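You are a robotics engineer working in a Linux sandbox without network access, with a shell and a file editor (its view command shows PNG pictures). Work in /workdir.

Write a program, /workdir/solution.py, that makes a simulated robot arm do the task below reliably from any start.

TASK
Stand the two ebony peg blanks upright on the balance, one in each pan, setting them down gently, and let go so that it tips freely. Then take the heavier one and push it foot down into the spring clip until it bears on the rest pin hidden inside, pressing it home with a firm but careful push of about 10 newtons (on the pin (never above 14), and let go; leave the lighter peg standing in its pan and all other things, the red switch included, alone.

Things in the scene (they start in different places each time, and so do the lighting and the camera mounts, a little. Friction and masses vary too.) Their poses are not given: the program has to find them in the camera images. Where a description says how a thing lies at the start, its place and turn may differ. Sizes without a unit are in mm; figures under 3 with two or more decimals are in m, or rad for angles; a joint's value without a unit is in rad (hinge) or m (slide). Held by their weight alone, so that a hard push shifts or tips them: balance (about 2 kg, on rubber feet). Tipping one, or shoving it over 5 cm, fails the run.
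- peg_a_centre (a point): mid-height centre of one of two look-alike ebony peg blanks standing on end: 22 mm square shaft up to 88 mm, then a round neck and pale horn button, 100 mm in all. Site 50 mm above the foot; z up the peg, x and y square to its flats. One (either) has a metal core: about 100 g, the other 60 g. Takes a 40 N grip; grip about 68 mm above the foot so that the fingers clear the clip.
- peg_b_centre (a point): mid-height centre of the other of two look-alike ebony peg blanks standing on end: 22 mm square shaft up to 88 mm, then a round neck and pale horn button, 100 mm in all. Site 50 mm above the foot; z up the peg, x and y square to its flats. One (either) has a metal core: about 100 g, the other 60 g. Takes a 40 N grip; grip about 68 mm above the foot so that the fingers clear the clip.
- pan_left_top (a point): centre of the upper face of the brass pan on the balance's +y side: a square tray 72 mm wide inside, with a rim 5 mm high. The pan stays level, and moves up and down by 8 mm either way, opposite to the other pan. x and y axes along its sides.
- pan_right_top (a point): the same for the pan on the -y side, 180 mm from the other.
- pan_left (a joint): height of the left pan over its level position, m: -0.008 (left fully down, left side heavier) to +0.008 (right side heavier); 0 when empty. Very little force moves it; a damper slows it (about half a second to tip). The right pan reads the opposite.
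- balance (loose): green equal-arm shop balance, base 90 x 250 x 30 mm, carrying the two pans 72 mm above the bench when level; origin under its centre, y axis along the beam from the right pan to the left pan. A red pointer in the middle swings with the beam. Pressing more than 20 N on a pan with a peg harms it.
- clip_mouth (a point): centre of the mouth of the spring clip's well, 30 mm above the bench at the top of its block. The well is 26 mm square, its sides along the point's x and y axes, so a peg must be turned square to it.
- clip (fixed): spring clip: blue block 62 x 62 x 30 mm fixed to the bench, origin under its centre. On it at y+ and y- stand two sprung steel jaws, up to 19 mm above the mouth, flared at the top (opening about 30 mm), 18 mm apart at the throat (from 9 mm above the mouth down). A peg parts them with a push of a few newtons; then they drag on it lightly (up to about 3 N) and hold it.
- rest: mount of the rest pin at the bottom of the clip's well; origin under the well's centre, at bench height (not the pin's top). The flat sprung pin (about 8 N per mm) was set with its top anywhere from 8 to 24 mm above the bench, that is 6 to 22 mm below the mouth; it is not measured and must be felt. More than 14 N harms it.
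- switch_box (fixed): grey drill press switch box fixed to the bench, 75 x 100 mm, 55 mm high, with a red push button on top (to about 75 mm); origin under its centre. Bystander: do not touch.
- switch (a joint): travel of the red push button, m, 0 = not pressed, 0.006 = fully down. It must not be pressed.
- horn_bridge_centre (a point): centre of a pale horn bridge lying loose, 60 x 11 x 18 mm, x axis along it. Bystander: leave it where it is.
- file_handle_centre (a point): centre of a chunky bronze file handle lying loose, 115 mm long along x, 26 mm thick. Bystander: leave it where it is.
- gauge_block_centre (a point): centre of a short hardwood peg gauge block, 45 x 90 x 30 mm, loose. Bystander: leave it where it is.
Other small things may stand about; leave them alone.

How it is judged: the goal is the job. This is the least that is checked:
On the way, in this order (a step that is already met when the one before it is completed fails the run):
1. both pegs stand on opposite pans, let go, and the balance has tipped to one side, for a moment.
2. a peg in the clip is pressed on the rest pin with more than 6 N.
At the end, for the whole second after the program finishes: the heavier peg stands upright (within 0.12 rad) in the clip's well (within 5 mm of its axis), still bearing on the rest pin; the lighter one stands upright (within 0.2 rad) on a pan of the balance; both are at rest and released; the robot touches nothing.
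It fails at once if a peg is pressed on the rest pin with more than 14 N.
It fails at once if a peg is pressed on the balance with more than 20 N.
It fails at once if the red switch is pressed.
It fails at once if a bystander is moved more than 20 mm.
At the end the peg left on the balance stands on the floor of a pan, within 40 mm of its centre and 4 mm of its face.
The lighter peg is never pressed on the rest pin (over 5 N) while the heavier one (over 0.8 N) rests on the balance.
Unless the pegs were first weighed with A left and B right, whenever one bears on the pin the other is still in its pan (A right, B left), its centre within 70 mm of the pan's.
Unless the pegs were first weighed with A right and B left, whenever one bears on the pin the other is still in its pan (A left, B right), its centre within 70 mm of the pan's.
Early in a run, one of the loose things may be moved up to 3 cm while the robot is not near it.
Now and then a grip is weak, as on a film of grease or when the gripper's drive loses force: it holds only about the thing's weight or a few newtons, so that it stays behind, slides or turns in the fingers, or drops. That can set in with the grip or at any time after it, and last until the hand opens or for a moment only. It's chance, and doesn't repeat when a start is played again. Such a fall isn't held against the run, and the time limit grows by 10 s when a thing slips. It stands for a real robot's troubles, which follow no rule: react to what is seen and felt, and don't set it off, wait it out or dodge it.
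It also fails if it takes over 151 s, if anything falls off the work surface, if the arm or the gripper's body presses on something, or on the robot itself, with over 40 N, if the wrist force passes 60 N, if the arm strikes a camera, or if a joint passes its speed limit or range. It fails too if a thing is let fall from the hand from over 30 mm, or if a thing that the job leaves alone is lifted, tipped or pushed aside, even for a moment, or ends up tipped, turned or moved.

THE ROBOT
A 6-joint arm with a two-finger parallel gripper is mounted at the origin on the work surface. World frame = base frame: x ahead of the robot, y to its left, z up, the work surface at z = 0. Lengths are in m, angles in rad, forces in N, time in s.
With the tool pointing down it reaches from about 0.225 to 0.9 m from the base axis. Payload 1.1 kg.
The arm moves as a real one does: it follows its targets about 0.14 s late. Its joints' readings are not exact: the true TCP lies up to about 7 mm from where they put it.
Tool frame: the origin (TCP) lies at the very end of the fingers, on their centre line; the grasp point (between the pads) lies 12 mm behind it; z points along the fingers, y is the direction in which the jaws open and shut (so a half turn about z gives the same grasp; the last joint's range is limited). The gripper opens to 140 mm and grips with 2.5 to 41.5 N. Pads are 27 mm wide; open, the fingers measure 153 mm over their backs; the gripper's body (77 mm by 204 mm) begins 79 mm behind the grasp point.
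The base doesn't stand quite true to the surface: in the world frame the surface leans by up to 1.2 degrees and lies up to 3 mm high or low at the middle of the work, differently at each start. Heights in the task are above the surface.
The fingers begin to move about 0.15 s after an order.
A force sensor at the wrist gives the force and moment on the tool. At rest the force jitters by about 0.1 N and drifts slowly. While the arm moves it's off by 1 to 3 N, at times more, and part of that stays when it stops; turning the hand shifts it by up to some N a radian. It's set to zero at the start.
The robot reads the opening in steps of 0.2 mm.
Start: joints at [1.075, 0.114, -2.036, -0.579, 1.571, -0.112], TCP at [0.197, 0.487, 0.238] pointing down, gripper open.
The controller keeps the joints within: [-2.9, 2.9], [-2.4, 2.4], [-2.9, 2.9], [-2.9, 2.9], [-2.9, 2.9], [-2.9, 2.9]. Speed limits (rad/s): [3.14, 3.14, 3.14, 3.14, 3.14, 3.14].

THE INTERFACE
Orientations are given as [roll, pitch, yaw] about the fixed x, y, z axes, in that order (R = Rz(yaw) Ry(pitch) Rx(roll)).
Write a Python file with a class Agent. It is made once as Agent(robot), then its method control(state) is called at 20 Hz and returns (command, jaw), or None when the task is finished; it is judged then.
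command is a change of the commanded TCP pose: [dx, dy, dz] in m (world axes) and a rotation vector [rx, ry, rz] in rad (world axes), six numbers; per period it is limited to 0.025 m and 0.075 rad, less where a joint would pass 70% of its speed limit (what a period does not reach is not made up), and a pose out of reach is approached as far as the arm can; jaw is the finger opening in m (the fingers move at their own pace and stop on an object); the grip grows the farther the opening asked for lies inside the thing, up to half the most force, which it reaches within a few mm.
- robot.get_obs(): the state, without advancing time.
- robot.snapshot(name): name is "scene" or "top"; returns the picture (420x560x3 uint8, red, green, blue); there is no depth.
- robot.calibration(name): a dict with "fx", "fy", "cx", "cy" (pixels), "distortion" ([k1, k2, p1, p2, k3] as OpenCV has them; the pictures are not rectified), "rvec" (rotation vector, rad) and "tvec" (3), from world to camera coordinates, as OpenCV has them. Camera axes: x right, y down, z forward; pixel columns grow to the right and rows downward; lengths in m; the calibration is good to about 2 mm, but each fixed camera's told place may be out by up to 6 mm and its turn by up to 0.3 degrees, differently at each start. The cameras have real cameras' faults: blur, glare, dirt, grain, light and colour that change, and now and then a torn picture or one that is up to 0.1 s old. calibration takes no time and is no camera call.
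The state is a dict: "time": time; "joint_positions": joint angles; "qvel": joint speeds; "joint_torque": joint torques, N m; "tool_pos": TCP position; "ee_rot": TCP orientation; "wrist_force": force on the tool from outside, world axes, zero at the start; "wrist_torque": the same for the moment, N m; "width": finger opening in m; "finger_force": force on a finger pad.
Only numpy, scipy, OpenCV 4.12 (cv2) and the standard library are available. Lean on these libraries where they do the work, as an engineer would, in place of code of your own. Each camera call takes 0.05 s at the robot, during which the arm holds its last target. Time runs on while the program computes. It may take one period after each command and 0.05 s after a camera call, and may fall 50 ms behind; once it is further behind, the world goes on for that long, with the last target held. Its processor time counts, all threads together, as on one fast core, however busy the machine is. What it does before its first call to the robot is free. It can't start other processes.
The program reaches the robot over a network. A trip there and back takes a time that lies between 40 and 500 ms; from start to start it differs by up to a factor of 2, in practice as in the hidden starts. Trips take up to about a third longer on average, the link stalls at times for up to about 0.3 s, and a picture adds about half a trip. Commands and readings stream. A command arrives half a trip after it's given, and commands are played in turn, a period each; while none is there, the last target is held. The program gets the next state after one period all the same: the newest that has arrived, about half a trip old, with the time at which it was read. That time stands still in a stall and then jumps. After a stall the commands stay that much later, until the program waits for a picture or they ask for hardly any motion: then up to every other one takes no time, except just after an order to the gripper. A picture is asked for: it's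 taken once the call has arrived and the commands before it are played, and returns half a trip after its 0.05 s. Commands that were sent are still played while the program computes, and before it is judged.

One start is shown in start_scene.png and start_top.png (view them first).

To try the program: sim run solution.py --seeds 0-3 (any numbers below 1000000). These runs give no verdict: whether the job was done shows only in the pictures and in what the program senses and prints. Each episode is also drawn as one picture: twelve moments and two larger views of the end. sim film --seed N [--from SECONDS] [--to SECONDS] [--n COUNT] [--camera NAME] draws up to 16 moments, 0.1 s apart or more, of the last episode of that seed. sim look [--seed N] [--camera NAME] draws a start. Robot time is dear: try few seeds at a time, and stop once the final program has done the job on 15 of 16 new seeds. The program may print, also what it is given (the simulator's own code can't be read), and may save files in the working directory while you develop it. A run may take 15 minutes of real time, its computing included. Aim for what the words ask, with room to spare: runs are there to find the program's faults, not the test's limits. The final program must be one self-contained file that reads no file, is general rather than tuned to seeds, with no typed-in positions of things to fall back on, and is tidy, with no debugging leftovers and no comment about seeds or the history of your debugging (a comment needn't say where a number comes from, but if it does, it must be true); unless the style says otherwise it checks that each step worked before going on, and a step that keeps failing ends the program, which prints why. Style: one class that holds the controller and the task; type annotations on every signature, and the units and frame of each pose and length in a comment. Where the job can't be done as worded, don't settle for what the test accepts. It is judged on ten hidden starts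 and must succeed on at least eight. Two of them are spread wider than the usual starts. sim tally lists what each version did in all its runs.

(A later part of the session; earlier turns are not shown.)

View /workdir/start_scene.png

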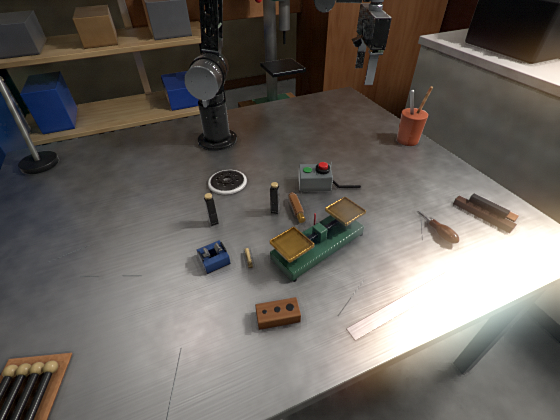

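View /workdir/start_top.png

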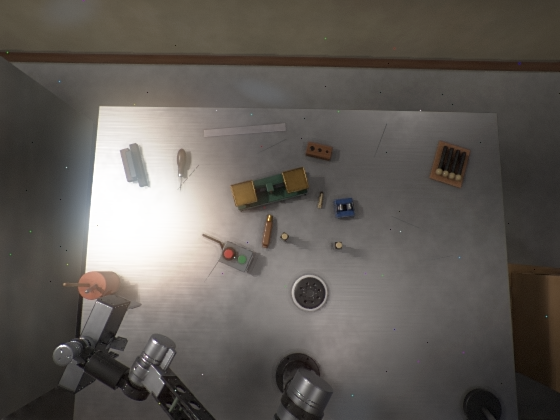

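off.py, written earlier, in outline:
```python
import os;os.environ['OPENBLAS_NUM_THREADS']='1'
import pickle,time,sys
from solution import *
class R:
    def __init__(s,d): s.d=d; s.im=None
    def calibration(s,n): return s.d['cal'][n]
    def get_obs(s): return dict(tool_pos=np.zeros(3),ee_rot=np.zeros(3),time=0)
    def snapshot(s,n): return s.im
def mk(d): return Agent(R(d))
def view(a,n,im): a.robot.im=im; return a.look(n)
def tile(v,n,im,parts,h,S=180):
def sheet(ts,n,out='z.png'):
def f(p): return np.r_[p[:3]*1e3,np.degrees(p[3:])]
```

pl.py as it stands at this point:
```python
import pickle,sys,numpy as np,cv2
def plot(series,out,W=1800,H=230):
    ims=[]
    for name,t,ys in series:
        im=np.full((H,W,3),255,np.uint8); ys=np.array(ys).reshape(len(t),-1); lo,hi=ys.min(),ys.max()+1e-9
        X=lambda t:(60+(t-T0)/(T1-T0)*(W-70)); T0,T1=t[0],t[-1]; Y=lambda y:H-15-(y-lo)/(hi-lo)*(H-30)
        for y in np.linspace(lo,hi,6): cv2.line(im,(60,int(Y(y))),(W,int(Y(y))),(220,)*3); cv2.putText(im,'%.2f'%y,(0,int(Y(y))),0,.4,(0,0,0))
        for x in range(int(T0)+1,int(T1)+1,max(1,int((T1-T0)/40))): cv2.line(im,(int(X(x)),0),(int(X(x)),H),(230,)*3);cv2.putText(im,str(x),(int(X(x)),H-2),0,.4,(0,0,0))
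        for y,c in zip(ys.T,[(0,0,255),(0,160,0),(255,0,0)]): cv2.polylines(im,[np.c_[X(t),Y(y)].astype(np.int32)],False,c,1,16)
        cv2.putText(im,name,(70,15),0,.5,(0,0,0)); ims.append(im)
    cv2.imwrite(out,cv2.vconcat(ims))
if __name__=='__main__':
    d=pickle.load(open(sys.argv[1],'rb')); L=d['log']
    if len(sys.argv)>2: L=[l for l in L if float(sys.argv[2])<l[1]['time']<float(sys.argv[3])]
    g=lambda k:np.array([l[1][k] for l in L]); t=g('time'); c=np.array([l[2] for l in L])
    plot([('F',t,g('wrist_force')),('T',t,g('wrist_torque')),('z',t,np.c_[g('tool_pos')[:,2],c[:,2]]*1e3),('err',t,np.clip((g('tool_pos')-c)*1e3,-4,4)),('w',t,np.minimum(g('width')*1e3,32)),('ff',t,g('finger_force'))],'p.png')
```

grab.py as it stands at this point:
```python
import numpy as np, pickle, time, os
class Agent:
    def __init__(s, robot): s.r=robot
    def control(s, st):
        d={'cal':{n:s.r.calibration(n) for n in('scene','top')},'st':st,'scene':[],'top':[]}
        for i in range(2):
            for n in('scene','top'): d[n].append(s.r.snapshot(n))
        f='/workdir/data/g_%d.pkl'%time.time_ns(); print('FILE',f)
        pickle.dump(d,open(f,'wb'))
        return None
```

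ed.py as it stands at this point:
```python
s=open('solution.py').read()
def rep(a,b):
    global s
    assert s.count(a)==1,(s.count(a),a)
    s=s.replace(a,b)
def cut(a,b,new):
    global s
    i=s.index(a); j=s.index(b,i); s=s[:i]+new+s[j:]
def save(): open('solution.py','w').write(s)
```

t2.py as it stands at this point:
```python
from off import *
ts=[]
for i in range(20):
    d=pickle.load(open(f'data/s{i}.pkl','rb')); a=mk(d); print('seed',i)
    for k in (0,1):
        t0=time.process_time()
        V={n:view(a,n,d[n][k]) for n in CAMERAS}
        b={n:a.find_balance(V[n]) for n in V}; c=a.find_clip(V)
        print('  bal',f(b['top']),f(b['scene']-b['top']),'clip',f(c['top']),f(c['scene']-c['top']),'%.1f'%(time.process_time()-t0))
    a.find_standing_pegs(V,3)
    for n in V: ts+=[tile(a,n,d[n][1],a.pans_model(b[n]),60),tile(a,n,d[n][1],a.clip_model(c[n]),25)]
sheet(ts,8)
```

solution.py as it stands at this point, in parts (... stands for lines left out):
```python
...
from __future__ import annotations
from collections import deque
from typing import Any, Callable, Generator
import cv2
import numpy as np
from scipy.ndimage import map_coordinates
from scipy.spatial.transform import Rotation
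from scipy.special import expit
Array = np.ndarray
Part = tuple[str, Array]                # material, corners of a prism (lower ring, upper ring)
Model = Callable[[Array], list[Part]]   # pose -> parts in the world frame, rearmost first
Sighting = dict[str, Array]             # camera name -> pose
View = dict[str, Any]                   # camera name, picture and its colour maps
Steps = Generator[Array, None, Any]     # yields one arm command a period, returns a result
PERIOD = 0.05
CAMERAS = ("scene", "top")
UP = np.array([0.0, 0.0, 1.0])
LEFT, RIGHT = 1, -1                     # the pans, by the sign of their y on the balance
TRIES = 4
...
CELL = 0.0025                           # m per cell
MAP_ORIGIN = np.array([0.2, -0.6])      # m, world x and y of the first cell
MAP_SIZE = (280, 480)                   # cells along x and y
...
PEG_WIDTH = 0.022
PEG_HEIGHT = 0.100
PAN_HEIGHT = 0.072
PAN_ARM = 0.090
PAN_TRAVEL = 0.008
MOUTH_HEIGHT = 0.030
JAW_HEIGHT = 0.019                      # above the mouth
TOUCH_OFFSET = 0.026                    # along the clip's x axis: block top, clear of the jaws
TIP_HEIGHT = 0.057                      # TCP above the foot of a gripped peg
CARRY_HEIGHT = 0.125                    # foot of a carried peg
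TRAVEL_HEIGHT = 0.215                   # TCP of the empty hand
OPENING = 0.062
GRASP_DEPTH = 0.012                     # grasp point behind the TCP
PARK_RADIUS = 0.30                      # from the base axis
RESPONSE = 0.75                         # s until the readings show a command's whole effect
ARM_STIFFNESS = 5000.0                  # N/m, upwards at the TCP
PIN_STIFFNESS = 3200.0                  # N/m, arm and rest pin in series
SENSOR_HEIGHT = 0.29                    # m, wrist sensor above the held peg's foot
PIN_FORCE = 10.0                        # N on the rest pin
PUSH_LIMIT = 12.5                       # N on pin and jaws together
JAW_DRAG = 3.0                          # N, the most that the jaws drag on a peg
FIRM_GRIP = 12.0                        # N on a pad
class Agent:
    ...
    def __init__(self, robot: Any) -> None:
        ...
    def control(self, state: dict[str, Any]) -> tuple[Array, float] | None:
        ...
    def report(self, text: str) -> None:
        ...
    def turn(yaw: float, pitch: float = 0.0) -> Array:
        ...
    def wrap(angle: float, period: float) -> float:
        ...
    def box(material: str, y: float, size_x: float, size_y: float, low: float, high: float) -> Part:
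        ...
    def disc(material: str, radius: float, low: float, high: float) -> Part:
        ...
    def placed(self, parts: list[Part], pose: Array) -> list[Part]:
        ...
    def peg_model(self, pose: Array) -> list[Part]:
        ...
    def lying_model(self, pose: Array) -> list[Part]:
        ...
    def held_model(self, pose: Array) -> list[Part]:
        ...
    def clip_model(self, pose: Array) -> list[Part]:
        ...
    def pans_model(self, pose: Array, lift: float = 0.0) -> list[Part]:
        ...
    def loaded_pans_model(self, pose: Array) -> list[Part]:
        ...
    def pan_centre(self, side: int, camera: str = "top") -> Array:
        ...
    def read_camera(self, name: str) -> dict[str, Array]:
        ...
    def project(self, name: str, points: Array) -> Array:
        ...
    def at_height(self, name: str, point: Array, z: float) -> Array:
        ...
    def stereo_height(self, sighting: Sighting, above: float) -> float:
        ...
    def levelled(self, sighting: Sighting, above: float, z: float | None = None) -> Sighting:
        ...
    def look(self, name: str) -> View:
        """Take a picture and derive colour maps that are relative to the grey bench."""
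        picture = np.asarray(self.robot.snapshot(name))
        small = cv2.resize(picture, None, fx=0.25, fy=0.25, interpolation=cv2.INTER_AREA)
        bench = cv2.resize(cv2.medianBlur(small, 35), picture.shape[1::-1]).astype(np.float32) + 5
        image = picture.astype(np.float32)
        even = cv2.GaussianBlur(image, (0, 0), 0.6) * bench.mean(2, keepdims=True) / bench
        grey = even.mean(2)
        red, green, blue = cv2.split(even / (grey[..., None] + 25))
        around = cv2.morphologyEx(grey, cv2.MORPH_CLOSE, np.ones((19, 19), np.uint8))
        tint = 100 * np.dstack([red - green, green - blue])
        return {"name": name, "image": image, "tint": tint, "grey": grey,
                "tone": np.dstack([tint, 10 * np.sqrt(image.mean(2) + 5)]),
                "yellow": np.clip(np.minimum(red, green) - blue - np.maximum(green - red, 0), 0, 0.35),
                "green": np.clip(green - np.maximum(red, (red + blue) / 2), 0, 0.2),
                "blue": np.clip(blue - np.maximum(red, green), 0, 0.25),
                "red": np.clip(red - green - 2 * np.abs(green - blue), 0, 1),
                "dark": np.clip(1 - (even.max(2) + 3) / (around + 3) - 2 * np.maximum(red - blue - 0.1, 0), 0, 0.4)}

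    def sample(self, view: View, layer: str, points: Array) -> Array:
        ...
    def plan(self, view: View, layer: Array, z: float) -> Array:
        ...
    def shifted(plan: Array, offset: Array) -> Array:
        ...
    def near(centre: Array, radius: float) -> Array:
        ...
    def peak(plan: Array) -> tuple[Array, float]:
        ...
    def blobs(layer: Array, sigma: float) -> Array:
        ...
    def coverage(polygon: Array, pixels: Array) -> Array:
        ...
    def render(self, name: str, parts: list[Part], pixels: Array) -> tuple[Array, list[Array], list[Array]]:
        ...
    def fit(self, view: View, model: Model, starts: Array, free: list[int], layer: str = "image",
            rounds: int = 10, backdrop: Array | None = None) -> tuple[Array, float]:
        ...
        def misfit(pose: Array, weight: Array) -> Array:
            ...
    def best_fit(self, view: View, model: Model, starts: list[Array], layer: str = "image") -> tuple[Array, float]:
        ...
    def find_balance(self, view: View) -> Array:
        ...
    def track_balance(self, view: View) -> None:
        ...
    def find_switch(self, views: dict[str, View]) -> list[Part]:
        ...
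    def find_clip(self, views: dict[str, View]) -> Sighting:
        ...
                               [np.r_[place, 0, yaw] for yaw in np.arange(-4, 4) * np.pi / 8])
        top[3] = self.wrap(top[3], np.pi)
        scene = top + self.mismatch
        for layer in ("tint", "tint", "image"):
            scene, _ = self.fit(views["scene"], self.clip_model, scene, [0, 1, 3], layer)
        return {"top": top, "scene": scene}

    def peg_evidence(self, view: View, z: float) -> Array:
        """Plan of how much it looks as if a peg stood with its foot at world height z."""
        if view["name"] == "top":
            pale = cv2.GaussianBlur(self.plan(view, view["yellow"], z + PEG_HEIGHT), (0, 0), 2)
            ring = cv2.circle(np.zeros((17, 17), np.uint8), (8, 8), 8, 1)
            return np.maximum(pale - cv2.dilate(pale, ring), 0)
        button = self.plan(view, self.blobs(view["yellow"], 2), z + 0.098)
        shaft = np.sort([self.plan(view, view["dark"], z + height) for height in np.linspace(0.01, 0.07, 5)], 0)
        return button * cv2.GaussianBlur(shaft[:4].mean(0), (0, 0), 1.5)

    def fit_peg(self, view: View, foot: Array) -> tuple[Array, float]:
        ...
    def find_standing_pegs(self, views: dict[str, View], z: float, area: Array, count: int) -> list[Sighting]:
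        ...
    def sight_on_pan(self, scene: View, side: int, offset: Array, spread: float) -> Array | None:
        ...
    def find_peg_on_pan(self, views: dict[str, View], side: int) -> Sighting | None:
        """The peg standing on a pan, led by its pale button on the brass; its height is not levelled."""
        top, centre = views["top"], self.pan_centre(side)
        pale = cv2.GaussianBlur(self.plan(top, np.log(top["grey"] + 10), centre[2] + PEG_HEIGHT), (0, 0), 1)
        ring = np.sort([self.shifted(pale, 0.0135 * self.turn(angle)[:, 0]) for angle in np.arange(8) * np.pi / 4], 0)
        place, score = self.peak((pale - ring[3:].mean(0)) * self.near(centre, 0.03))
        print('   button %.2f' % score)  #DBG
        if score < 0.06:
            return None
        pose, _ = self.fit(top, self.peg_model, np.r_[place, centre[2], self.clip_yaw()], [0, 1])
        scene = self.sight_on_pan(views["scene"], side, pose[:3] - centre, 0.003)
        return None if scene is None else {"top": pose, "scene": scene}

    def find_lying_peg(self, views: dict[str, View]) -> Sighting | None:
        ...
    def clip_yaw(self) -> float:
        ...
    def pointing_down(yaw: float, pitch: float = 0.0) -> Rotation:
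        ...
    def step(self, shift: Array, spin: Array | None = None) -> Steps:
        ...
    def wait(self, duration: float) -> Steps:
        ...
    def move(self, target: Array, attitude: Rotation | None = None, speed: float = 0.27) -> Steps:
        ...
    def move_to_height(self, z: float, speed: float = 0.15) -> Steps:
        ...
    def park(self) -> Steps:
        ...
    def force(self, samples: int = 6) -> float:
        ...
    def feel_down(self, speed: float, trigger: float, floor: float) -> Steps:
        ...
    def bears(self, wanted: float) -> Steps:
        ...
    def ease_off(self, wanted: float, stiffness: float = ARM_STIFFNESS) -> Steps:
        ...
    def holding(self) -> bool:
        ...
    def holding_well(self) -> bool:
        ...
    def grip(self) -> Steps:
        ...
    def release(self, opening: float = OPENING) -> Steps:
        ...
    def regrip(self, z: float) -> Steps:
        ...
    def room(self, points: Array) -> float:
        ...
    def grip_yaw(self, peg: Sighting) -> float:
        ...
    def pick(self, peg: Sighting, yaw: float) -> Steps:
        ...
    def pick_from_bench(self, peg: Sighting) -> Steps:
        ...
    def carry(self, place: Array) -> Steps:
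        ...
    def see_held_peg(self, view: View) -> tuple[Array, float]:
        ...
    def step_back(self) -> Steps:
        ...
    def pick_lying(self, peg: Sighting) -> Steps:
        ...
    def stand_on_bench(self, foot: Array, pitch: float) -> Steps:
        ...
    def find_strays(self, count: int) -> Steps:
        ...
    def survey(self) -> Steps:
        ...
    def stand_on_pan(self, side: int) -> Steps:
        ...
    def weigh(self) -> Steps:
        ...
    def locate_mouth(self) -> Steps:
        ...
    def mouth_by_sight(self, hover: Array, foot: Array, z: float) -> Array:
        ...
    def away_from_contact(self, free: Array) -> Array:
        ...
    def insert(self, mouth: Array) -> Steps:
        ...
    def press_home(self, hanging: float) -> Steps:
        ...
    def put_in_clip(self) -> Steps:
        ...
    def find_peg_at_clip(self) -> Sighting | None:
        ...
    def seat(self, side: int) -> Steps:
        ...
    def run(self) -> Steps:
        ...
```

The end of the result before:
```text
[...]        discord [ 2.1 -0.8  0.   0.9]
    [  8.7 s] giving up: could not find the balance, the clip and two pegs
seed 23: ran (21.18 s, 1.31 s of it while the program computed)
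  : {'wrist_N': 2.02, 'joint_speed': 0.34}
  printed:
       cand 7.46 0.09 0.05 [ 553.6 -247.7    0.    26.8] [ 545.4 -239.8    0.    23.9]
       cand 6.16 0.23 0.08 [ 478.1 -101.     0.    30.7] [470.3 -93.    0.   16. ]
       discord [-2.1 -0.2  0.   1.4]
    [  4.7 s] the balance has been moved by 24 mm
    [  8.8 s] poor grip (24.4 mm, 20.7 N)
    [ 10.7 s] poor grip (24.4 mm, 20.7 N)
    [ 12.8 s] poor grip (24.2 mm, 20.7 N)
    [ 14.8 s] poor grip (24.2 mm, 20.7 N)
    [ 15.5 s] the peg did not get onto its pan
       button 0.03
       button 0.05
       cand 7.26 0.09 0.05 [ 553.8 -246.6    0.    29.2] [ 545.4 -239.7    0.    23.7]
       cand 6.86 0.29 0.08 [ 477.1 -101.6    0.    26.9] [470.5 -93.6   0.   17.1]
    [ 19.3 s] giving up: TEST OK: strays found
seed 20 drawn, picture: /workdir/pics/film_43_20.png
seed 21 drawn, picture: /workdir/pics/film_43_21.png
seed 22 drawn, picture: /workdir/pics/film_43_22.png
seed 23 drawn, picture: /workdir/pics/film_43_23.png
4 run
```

```bash
cd /workdir; python3 - <<'E'
from off import *
ts=[]
for i,k in((20,-2),(21,4),(22,0),(23,-2)):
    d=pickle.load(open(f'data/run{i}.pkl','rb'))
    ts+=[cv2.resize(d['pics'][k][1][130:330,70:370,::-1],None,fx=3,fy=3,interpolation=2),cv2.resize(d['pics'][k+1][1][130:330,190:490,::-1],None,fx=3,fy=3,interpolation=2)]
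sheet(ts,2)
E
python3 pl.py data/run23.pkl 6 16; sim film --seed 23 --from 7.5 --to 9.2 --n 4
```

View /workdir/z.png

View /workdir/p.png

```text
picture: /workdir/pics/part_1_23.png
```

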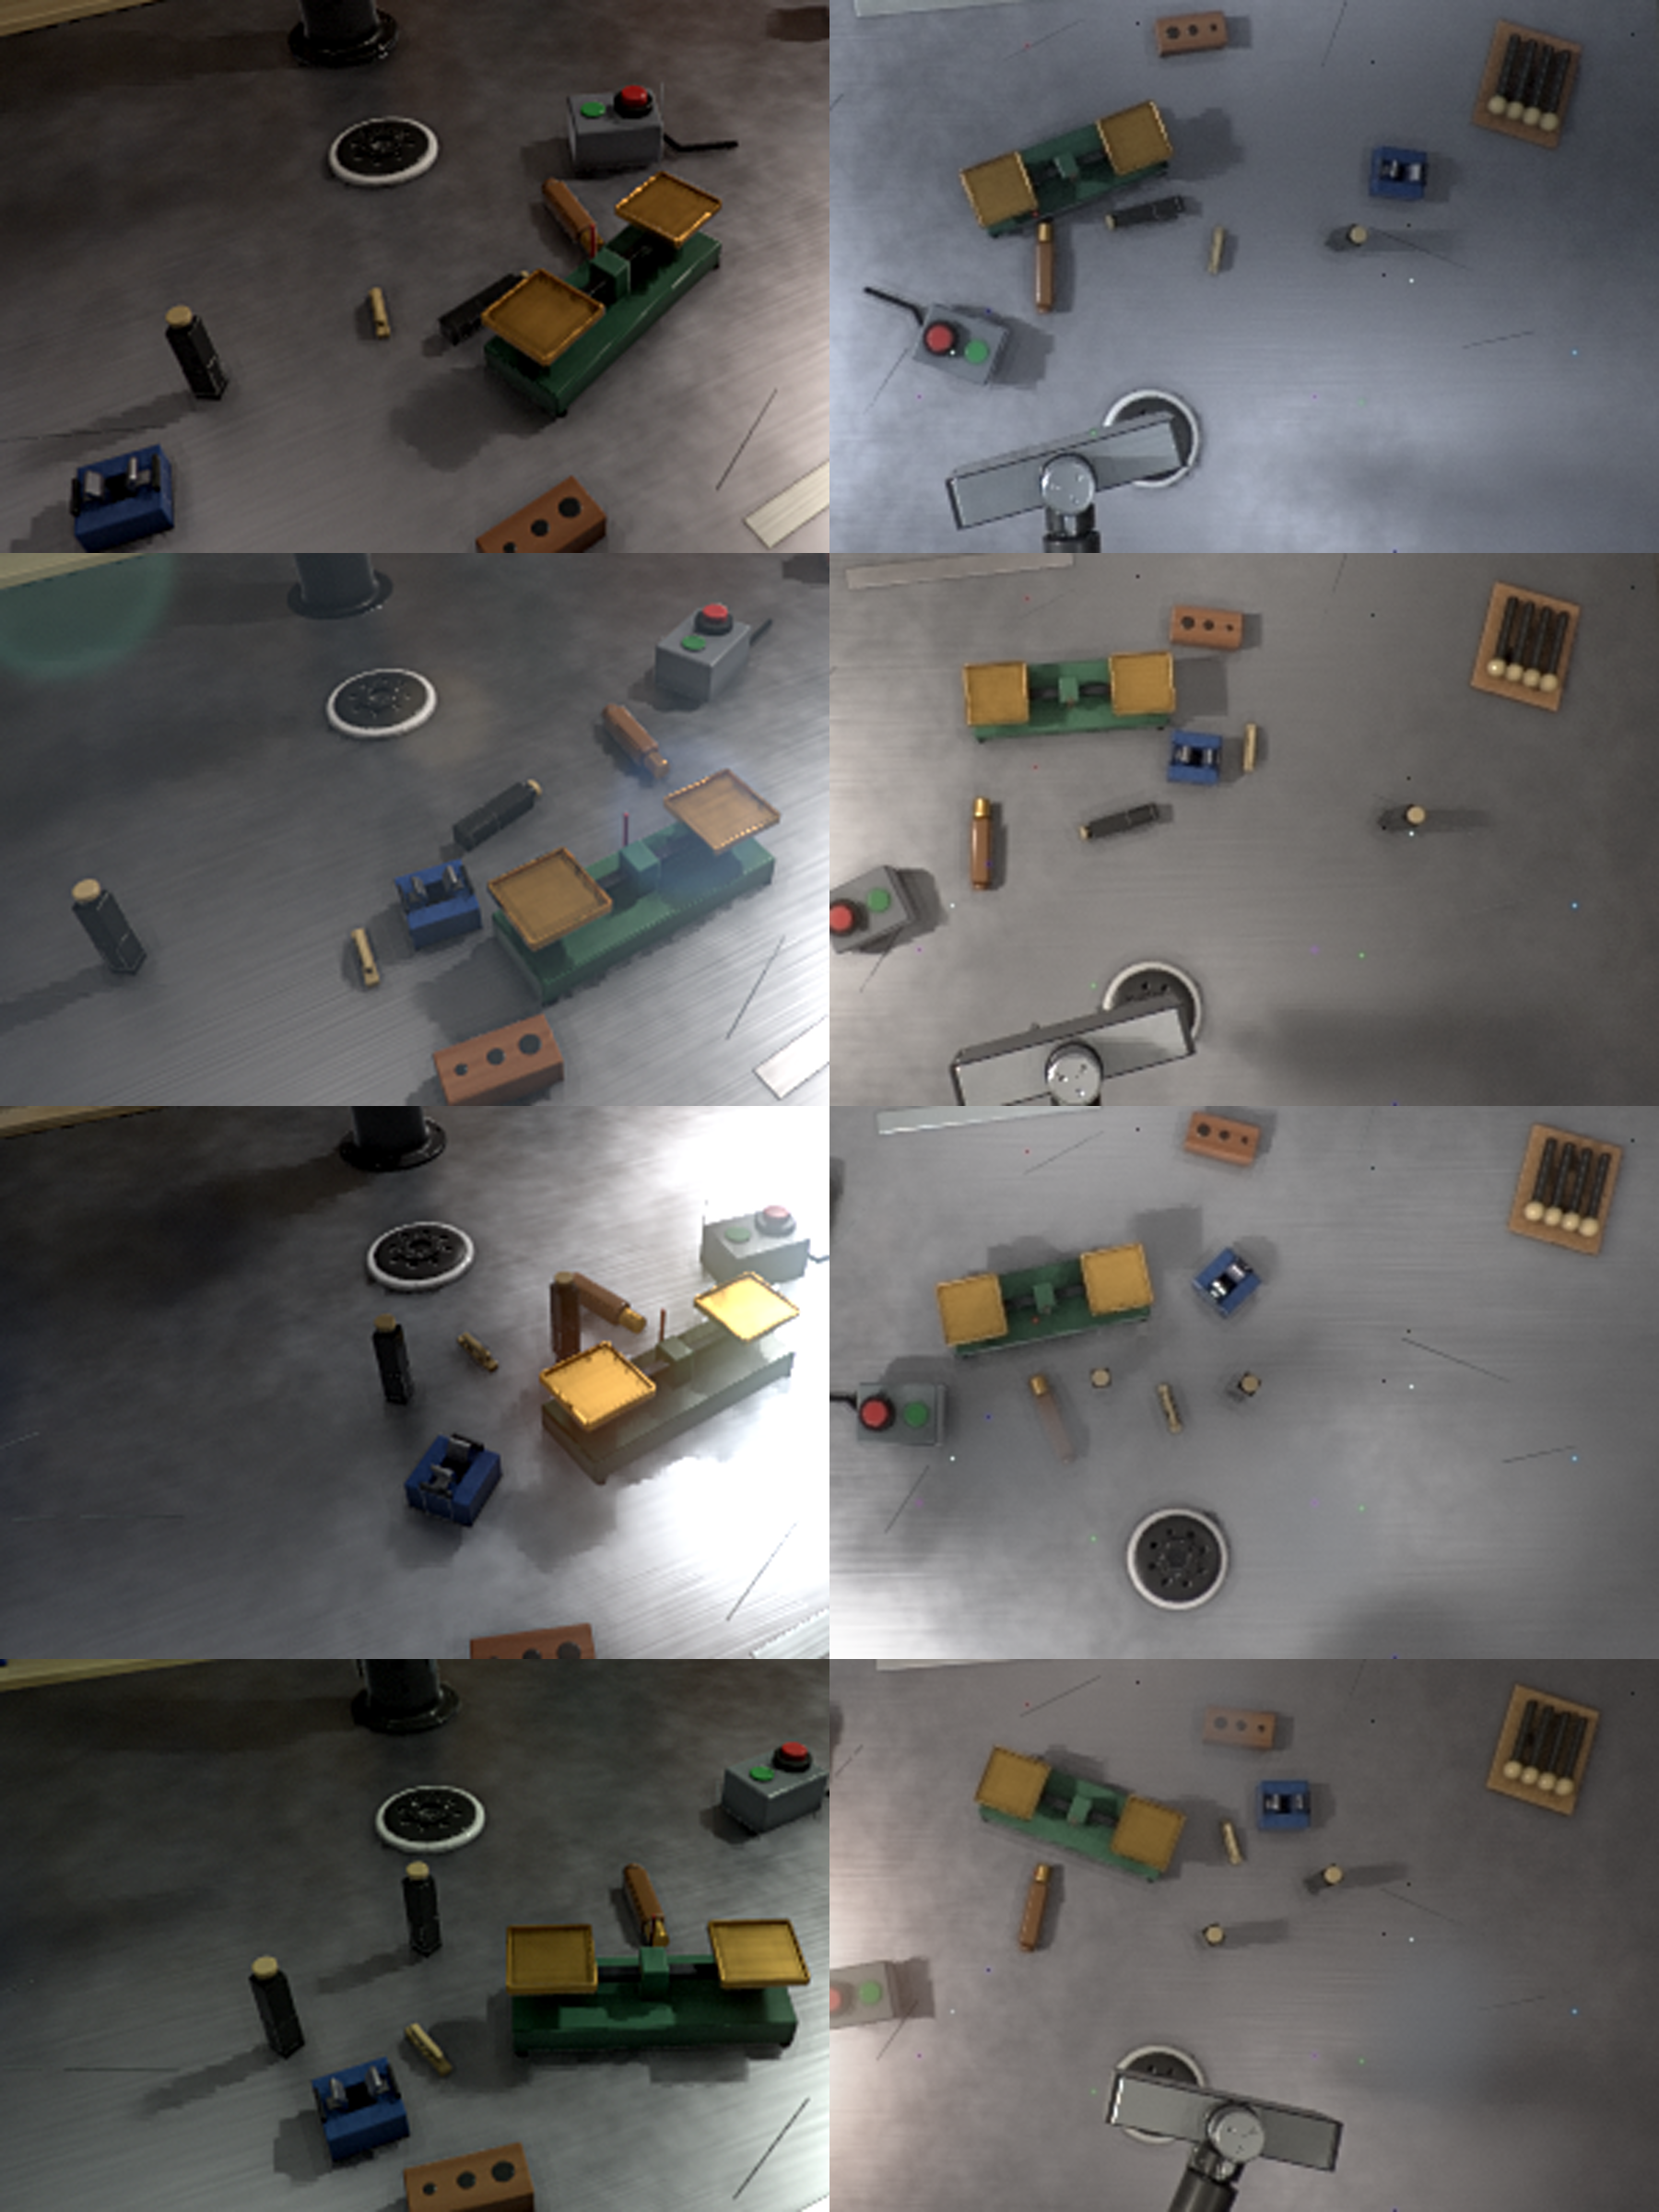

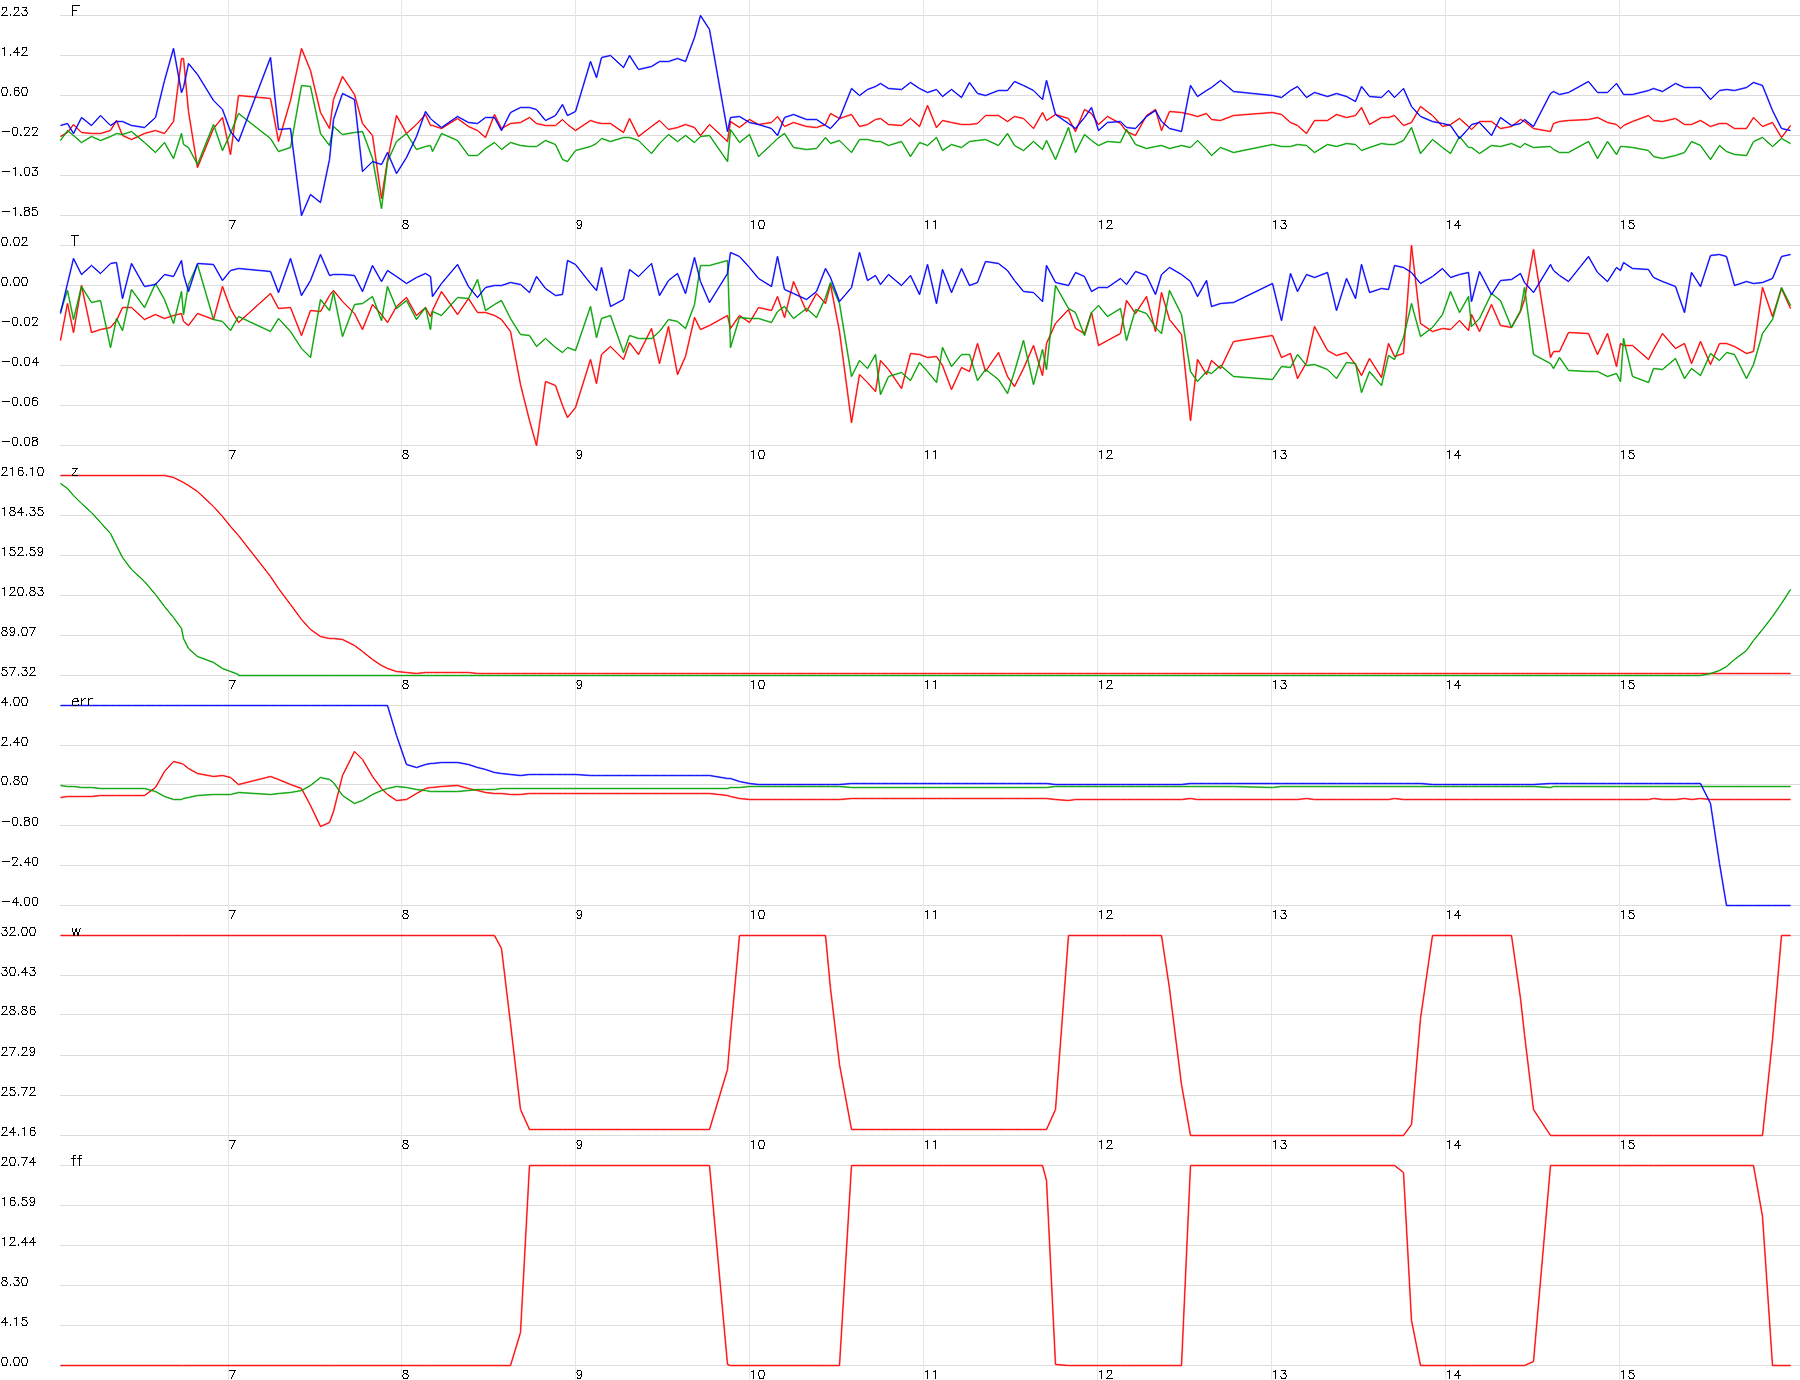

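```bash
cd /workdir; sed -i 's/range(2)/range(1)/' grab.py; sim run grab.py --seeds 24-55 > o.txt; awk '/^seed/{s=$2;sub(":","",s)} /FILE/{print "mv",$2,"data/s" s ".pkl"}' o.txt | sh
python3 - <<'E'
import pickle
for i in range(20,24):
    d=pickle.load(open(f'data/run{i}.pkl','rb')); pickle.dump(dict(cal=d['cal'],scene=[d['pics'][0][1]],top=[d['pics'][1][1]]),open(f'data/s{i}.pkl','wb'))
from ed import *
rep(" - 2 * np.maximum(red - blue - 0.1, 0), 0, 0.4)}",", 0, 0.4)}")
rep("(even.max(2) + 3) / (around + 3)","(grey + 3) / (around + 3)")
cut("    def peg_evidence","        button = self.plan(view, self.blobs",'''    def button_contrast(self, top: View, layer: Array, z: float) -> Array:
        """Plan of how far a layer stands out on a button-sized spot, for a peg standing at world height z."""
        plan = cv2.GaussianBlur(self.plan(top, layer, z + PEG_HEIGHT), (0, 0), 1)
        spokes = [self.turn(angle)[:, 0] for angle in np.arange(8) * np.pi / 4]
        inner, outer = (np.sort([self.shifted(plan, radius * spoke) for spoke in spokes], 0) for radius in (0.005, 0.014))
        return inner[:5].mean(0) - outer[4:].mean(0)

    def peg_evidence(self, view: View, z: float) -> Array:
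        """Plan of how much it looks as if a peg stood with its foot at world height z."""
        if view["name"] == "top":
            return np.maximum(self.button_contrast(view, view["yellow"], z), 0)
''')
cut("        pale = cv2.GaussianBlur(self.plan(top, np.log","        print('   button",'''        pale = self.button_contrast(top, np.log(top["grey"] + 10), centre[2])
        place, score = self.peak(pale * self.near(centre, 0.03))
''')
save()
E
cp data/run20.pkl data/run920.pkl; cp data/run21.pkl data/run921.pkl
cat > t7.py <<'E'
from off import *
for i in range(56):
    d=pickle.load(open(f'data/s{i}.pkl','rb')); a=mk(d)
    V={n:view(a,n,d[n][0]) for n in CAMERAS}
    b={n:a.find_balance(V[n]) for n in V}; a.mismatch=(b['scene']-b['top'])*[1,1,0,0]; c=a.find_clip(V)
    T=a.peg_evidence(V['top'],0)*a.near(np.zeros(2),.88); S=cv2.dilate(a.shifted(a.peg_evidence(V['scene'],0),a.mismatch),np.ones((9,15),np.uint8))
    P=a.button_contrast(V['top'],np.log(V['top']['grey']+10),0)
    J=T*(S+.005); o=''
    for k in range(4):
        p,s=a.peak(J); J*=1-a.near(p,.03); x,y=np.rint((p-MAP_ORIGIN)/CELL).astype(int); o+=' | %4.1f T%.2f S%.3f P%5.2f'%(s*1e3,T[y,x],S[y,x],P[y,x])
    print('%2d'%i,o,f(c['scene']-c['top']-b['scene']+b['top'])[[0,1,3]],'%.0f'%np.degrees(c['top'][3]))
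E
python3 t7.py
```

```text
 0  |  6.3 T0.12 S0.047 P 0.11 |  5.4 T0.12 S0.042 P 0.15 |  0.9 T0.02 S0.031 P-0.04 |  0.6 T0.12 S0.000 P 0.20 [ 6.2 -6.8 -1.3] -15
 1  |  5.0 T0.11 S0.041 P 0.11 |  3.7 T0.11 S0.028 P 0.11 |  0.5 T0.10 S0.000 P-0.29 |  0.3 T0.04 S0.003 P-0.15 [ 1.  -1.5 -0.3] 13
 2  |  4.7 T0.09 S0.048 P 0.19 |  4.2 T0.11 S0.035 P 0.21 |  0.9 T0.05 S0.013 P 0.04 |  0.5 T0.10 S0.000 P-0.06 [4.2 1.6 0.9] -22
 3  |  6.7 T0.12 S0.051 P 0.24 |  6.3 T0.12 S0.047 P 0.20 |  0.8 T0.02 S0.036 P-0.42 |  0.5 T0.09 S0.000 P-0.06 [-0.6  3.1 -0.9] -35
 4  |  6.9 T0.12 S0.051 P 0.17 |  6.1 T0.12 S0.045 P 0.12 |  2.1 T0.12 S0.013 P-0.14 |  0.4 T0.07 S0.000 P-0.25 [ 1.9 -6.6  0.6] -1
 5  |  5.2 T0.14 S0.033 P 0.12 |  3.3 T0.14 S0.019 P 0.21 |  0.8 T0.15 S0.000 P 0.06 |  0.3 T0.03 S0.006 P 0.01 [ 4.3 -3.  -0.6] -17
 6  |  7.0 T0.13 S0.049 P 0.08 |  6.4 T0.13 S0.044 P 0.21 |  1.3 T0.13 S0.005 P-0.19 |  0.3 T0.06 S0.000 P-0.07 [ 0.3 -1.3 -0.9] -7
 7  |  4.2 T0.10 S0.038 P 0.24 |  4.1 T0.09 S0.039 P 0.25 |  0.5 T0.11 S0.000 P 0.02 |  0.3 T0.05 S0.000 P-0.06 [ 3.5 -4.6  0.4] 10
 8  |  6.2 T0.12 S0.047 P 0.16 |  5.8 T0.11 S0.048 P 0.10 |  2.9 T0.14 S0.016 P-0.10 |  0.3 T0.06 S0.000 P-0.04 [-2.1  2.7  0.7] 4
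 9  |  4.5 T0.09 S0.045 P 0.11 |  4.4 T0.12 S0.033 P 0.09 |  0.5 T0.07 S0.003 P 0.01 |  0.5 T0.08 S0.001 P-0.31 [-1.6 -0.8  0.6] 2
10  |  7.4 T0.13 S0.054 P 0.24 |  6.1 T0.12 S0.048 P 0.21 |  0.8 T0.05 S0.012 P-0.55 |  0.7 T0.14 S0.000 P 0.20 [ 5.2 -4.4  0.9] -3
11  |  4.9 T0.10 S0.047 P 0.14 |  4.0 T0.08 S0.045 P-0.00 |  1.2 T0.05 S0.022 P-0.05 |  0.3 T0.07 S0.000 P-0.10 [-2.2  0.9  1. ] -1
12  |  3.8 T0.09 S0.039 P-0.02 |  3.5 T0.10 S0.031 P 0.20 |  2.2 T0.12 S0.013 P-0.16 |  0.2 T0.04 S0.001 P 0.01 [-2.9 -1.2  1.2] -7
13  |  4.2 T0.09 S0.040 P 0.06 |  3.1 T0.09 S0.030 P 0.15 |  0.5 T0.09 S0.000 P-0.18 |  0.4 T0.01 S0.031 P-0.03 [-0.   1.2  0.8] -34
14  |  3.5 T0.12 S0.024 P 0.33 |  2.9 T0.11 S0.020 P 0.26 |  0.7 T0.13 S0.000 P-0.24 |  0.5 T0.04 S0.008 P-0.05 [-2.2 -1.1  1.1] 12
15  |  4.8 T0.10 S0.041 P 0.02 |  4.8 T0.10 S0.044 P-0.02 |  0.7 T0.13 S0.000 P-0.08 |  0.3 T0.03 S0.004 P-0.14 [ 3.7 -3.   0.4] 3
16  |  4.1 T0.09 S0.039 P 0.12 |  3.6 T0.10 S0.031 P 0.23 |  1.4 T0.11 S0.007 P-0.04 |  0.4 T0.03 S0.009 P-0.09 [-3.8  2.5 -0.4] 6
17  |  5.1 T0.12 S0.036 P 0.28 |  4.7 T0.12 S0.035 P 0.27 |  0.6 T0.12 S0.000 P 0.17 |  0.4 T0.02 S0.016 P-0.14 [ 8.3 -0.9  0.2] -17
18  |  5.8 T0.11 S0.046 P 0.20 |  4.6 T0.11 S0.036 P 0.05 |  1.4 T0.09 S0.010 P-0.22 |  0.3 T0.05 S0.000 P-0.02 [ 2.8 -2.7 -0.5] 4
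19  |  4.4 T0.10 S0.039 P 0.18 |  3.5 T0.11 S0.028 P 0.21 |  0.6 T0.13 S0.000 P 0.12 |  0.3 T0.06 S0.000 P 0.01 [ 4.6 -5.1 -0.2] 23
20  |  6.9 T0.13 S0.050 P 0.17 |  6.4 T0.13 S0.044 P 0.11 |  0.6 T0.12 S0.000 P 0.02 |  0.3 T0.06 S0.000 P-0.37 [-7.6  1.1 -0. ] -7
21  |  4.8 T0.11 S0.040 P 0.28 |  4.7 T0.11 S0.039 P 0.38 |  0.6 T0.12 S0.000 P-0.07 |  0.4 T0.08 S0.000 P-0.29 [ 0.5 -1.9  0.9] -8
22  |  6.0 T0.11 S0.047 P 0.02 |  2.8 T0.09 S0.025 P 0.14 |  0.7 T0.15 S0.000 P 0.04 |  0.3 T0.06 S0.000 P-0.11 [ 2.3 -0.7  0.8] 43
23  |  6.3 T0.11 S0.053 P 0.23 |  6.0 T0.13 S0.041 P 0.22 |  0.6 T0.12 S0.000 P-0.18 |  0.3 T0.06 S0.000 P 0.00 [-2.1 -0.2  1.4] 0
24  |  4.8 T0.09 S0.047 P 0.23 |  4.1 T0.11 S0.032 P 0.14 |  0.5 T0.11 S0.000 P-0.13 |  0.3 T0.06 S0.000 P-0.46 [ 8.2 -2.6  0.2] -3
25  |  6.2 T0.13 S0.043 P 0.15 |  5.1 T0.12 S0.039 P 0.15 |  1.9 T0.14 S0.009 P 0.12 |  0.3 T0.01 S0.020 P-0.08 [-6.4 -0.7  1. ] 17
26  |  5.8 T0.12 S0.044 P 0.22 |  5.6 T0.11 S0.044 P 0.18 |  0.6 T0.13 S0.000 P-0.02 |  0.4 T0.02 S0.013 P-0.56 [-0.5  1.9 -0. ] -26
27  |  4.4 T0.10 S0.041 P 0.24 |  4.3 T0.11 S0.036 P 0.15 |  0.6 T0.11 S0.000 P-0.25 |  0.3 T0.06 S0.000 P-0.30 [ 6.5  1.6 -0.3] -19
28  |  4.9 T0.11 S0.040 P 0.21 |  4.6 T0.11 S0.037 P 0.10 |  0.6 T0.12 S0.000 P-0.17 |  0.3 T0.05 S0.000 P-0.06 [ 0.2  0.5 -0.3] 2
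29  |  4.8 T0.10 S0.042 P 0.06 |  3.7 T0.10 S0.030 P 0.12 |  0.6 T0.11 S0.000 P-0.14 |  0.4 T0.07 S0.000 P-0.34 [-3.9 -0.6  1.1] 28
30  |  2.7 T0.12 S0.019 P 0.04 |  1.8 T0.12 S0.011 P 0.03 |  0.8 T0.03 S0.026 P-0.44 |  0.7 T0.13 S0.000 P-0.04 [-8.2 -1.   0.3] -27
31  |  5.9 T0.12 S0.045 P 0.30 |  5.7 T0.11 S0.045 P 0.12 |  0.6 T0.12 S0.000 P 0.02 |  0.3 T0.02 S0.017 P-0.09 [ 4.7 -4.1  0.3] -37
32  |  4.5 T0.09 S0.043 P 0.26 |  4.5 T0.10 S0.042 P 0.21 |  0.5 T0.10 S0.000 P-0.13 |  0.2 T0.05 S0.000 P 0.02 [-1.4 -2.6  1.3] -8
33  |  4.6 T0.10 S0.041 P 0.24 |  3.6 T0.10 S0.031 P 0.23 |  0.5 T0.10 S0.000 P-0.14 |  0.3 T0.06 S0.000 P-0.28 [-0.3 -2.4  1.9] 17
34  |  4.0 T0.08 S0.045 P 0.22 |  3.9 T0.09 S0.041 P 0.20 |  0.6 T0.11 S0.000 P-0.16 |  0.5 T0.04 S0.007 P-0.25 [ 4.8 -2.9 -0.3] -4
35  |  5.3 T0.11 S0.042 P 0.23 |  4.8 T0.10 S0.042 P 0.21 |  1.4 T0.08 S0.011 P 0.00 |  0.3 T0.07 S0.000 P-0.35 [ 2.6 -0.7  0.2] 18
36  |  5.6 T0.11 S0.046 P 0.27 |  5.5 T0.12 S0.042 P 0.21 |  1.2 T0.07 S0.011 P-0.22 |  0.3 T0.06 S0.000 P-0.25 [-4.   3.4  1.2] -15
37  |  5.1 T0.12 S0.037 P 0.18 |  4.4 T0.11 S0.034 P 0.19 |  0.6 T0.12 S0.000 P-0.03 |  0.3 T0.02 S0.010 P-0.00 [-8.8  4.5 -2.8] -39
38  |  3.9 T0.09 S0.036 P 0.21 |  3.5 T0.10 S0.030 P 0.12 |  0.7 T0.11 S0.002 P 0.04 |  0.4 T0.07 S0.000 P-0.43 [-5.7 -1.7  0.2] -20
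39  |  5.9 T0.12 S0.045 P 0.16 |  2.3 T0.10 S0.018 P-0.00 |  0.9 T0.02 S0.044 P 0.06 |  0.3 T0.01 S0.028 P-0.01 [ 7.7 -1.  -0.8] 0
40  |  4.6 T0.10 S0.040 P 0.16 |  4.0 T0.10 S0.036 P 0.09 |  0.6 T0.12 S0.000 P-0.08 |  0.6 T0.04 S0.011 P-0.10 [ 3.8 -5.1 -1.7] 15
41  |  4.8 T0.10 S0.042 P 0.13 |  3.9 T0.10 S0.033 P 0.12 |  0.5 T0.10 S0.000 P-0.03 |  0.2 T0.05 S0.000 P-0.02 [-9.  -1.9 -0.2] 16
42  |  3.4 T0.11 S0.025 P 0.24 |  2.5 T0.11 S0.017 P 0.21 |  0.6 T0.11 S0.000 P 0.13 |  0.3 T0.06 S0.000 P 0.05 [ 3.  -3.9  0. ] 14
43  |  6.5 T0.12 S0.048 P 0.34 |  5.0 T0.11 S0.039 P 0.26 |  0.6 T0.12 S0.000 P-0.03 |  0.3 T0.06 S0.000 P 0.05 [-0.3 -5.   0.4] -13
44  |  3.7 T0.09 S0.038 P 0.21 |  3.6 T0.09 S0.033 P 0.09 |  0.3 T0.01 S0.019 P-0.09 |  0.3 T0.01 S0.019 P-0.06 [-4.4 -0.4  0.4] -11
45  |  6.3 T0.11 S0.053 P 0.02 |  5.5 T0.12 S0.042 P 0.26 |  0.6 T0.12 S0.000 P-0.07 |  0.4 T0.02 S0.017 P-0.02 [ 5.  -5.1 -1.2] 8
46  |  6.7 T0.12 S0.051 P 0.16 |  5.8 T0.13 S0.040 P 0.21 |  0.6 T0.12 S0.000 P 0.18 |  0.3 T0.06 S0.000 P 0.03 [-5.2  0.4  0.1] 3
47  |  4.4 T0.10 S0.041 P 0.15 |  4.1 T0.09 S0.041 P 0.21 |  0.5 T0.11 S0.000 P-0.10 |  0.3 T0.01 S0.018 P-0.03 [-0.1  1.5  0.1] 45
48  |  5.0 T0.10 S0.048 P 0.15 |  4.6 T0.10 S0.042 P 0.17 |  0.5 T0.09 S0.000 P-0.20 |  0.3 T0.05 S0.001 P-0.24 [-1.  -1.3  1.4] 13
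49  |  4.5 T0.10 S0.040 P 0.16 |  4.2 T0.10 S0.038 P 0.16 |  0.6 T0.11 S0.000 P 0.12 |  0.3 T0.05 S0.001 P-0.64 [ 9.  -4.1  1.8] -3
50  |  5.1 T0.10 S0.045 P 0.17 |  4.7 T0.10 S0.042 P 0.06 |  0.6 T0.11 S0.000 P-0.05 |  0.3 T0.02 S0.015 P-0.03 [ 4.8 -1.  -1.8] -8
51  |  4.3 T0.09 S0.043 P 0.22 |  4.0 T0.08 S0.046 P 0.23 |  0.6 T0.11 S0.000 P-0.24 |  0.3 T0.05 S0.001 P-0.12 [-0.5 -1.9 -0.1] 6
52  |  7.3 T0.13 S0.052 P 0.14 |  7.1 T0.13 S0.051 P 0.11 |  3.8 T0.13 S0.025 P-0.11 |  0.4 T0.05 S0.002 P-0.37 [ 0.8 -0.  -0.2] -31
53  |  6.6 T0.12 S0.049 P 0.16 |  5.3 T0.11 S0.042 P 0.07 |  0.5 T0.01 S0.037 P-0.49 |  0.5 T0.10 S0.000 P-0.09 [ 0.3 -4.9 -0.5] 9
54  |  5.5 T0.11 S0.046 P 0.15 |  5.2 T0.11 S0.043 P 0.13 |  0.7 T0.14 S0.000 P-0.22 |  0.5 T0.02 S0.021 P-0.09 [-1.5 -0.7 -2. ] -28
55  |  3.3 T0.10 S0.027 P 0.21 |  2.9 T0.10 S0.026 P 0.23 |  1.5 T0.13 S0.007 P-0.06 |  0.2 T0.05 S0.000 P-0.02 [-1.7 -2.   0.9] 18
```

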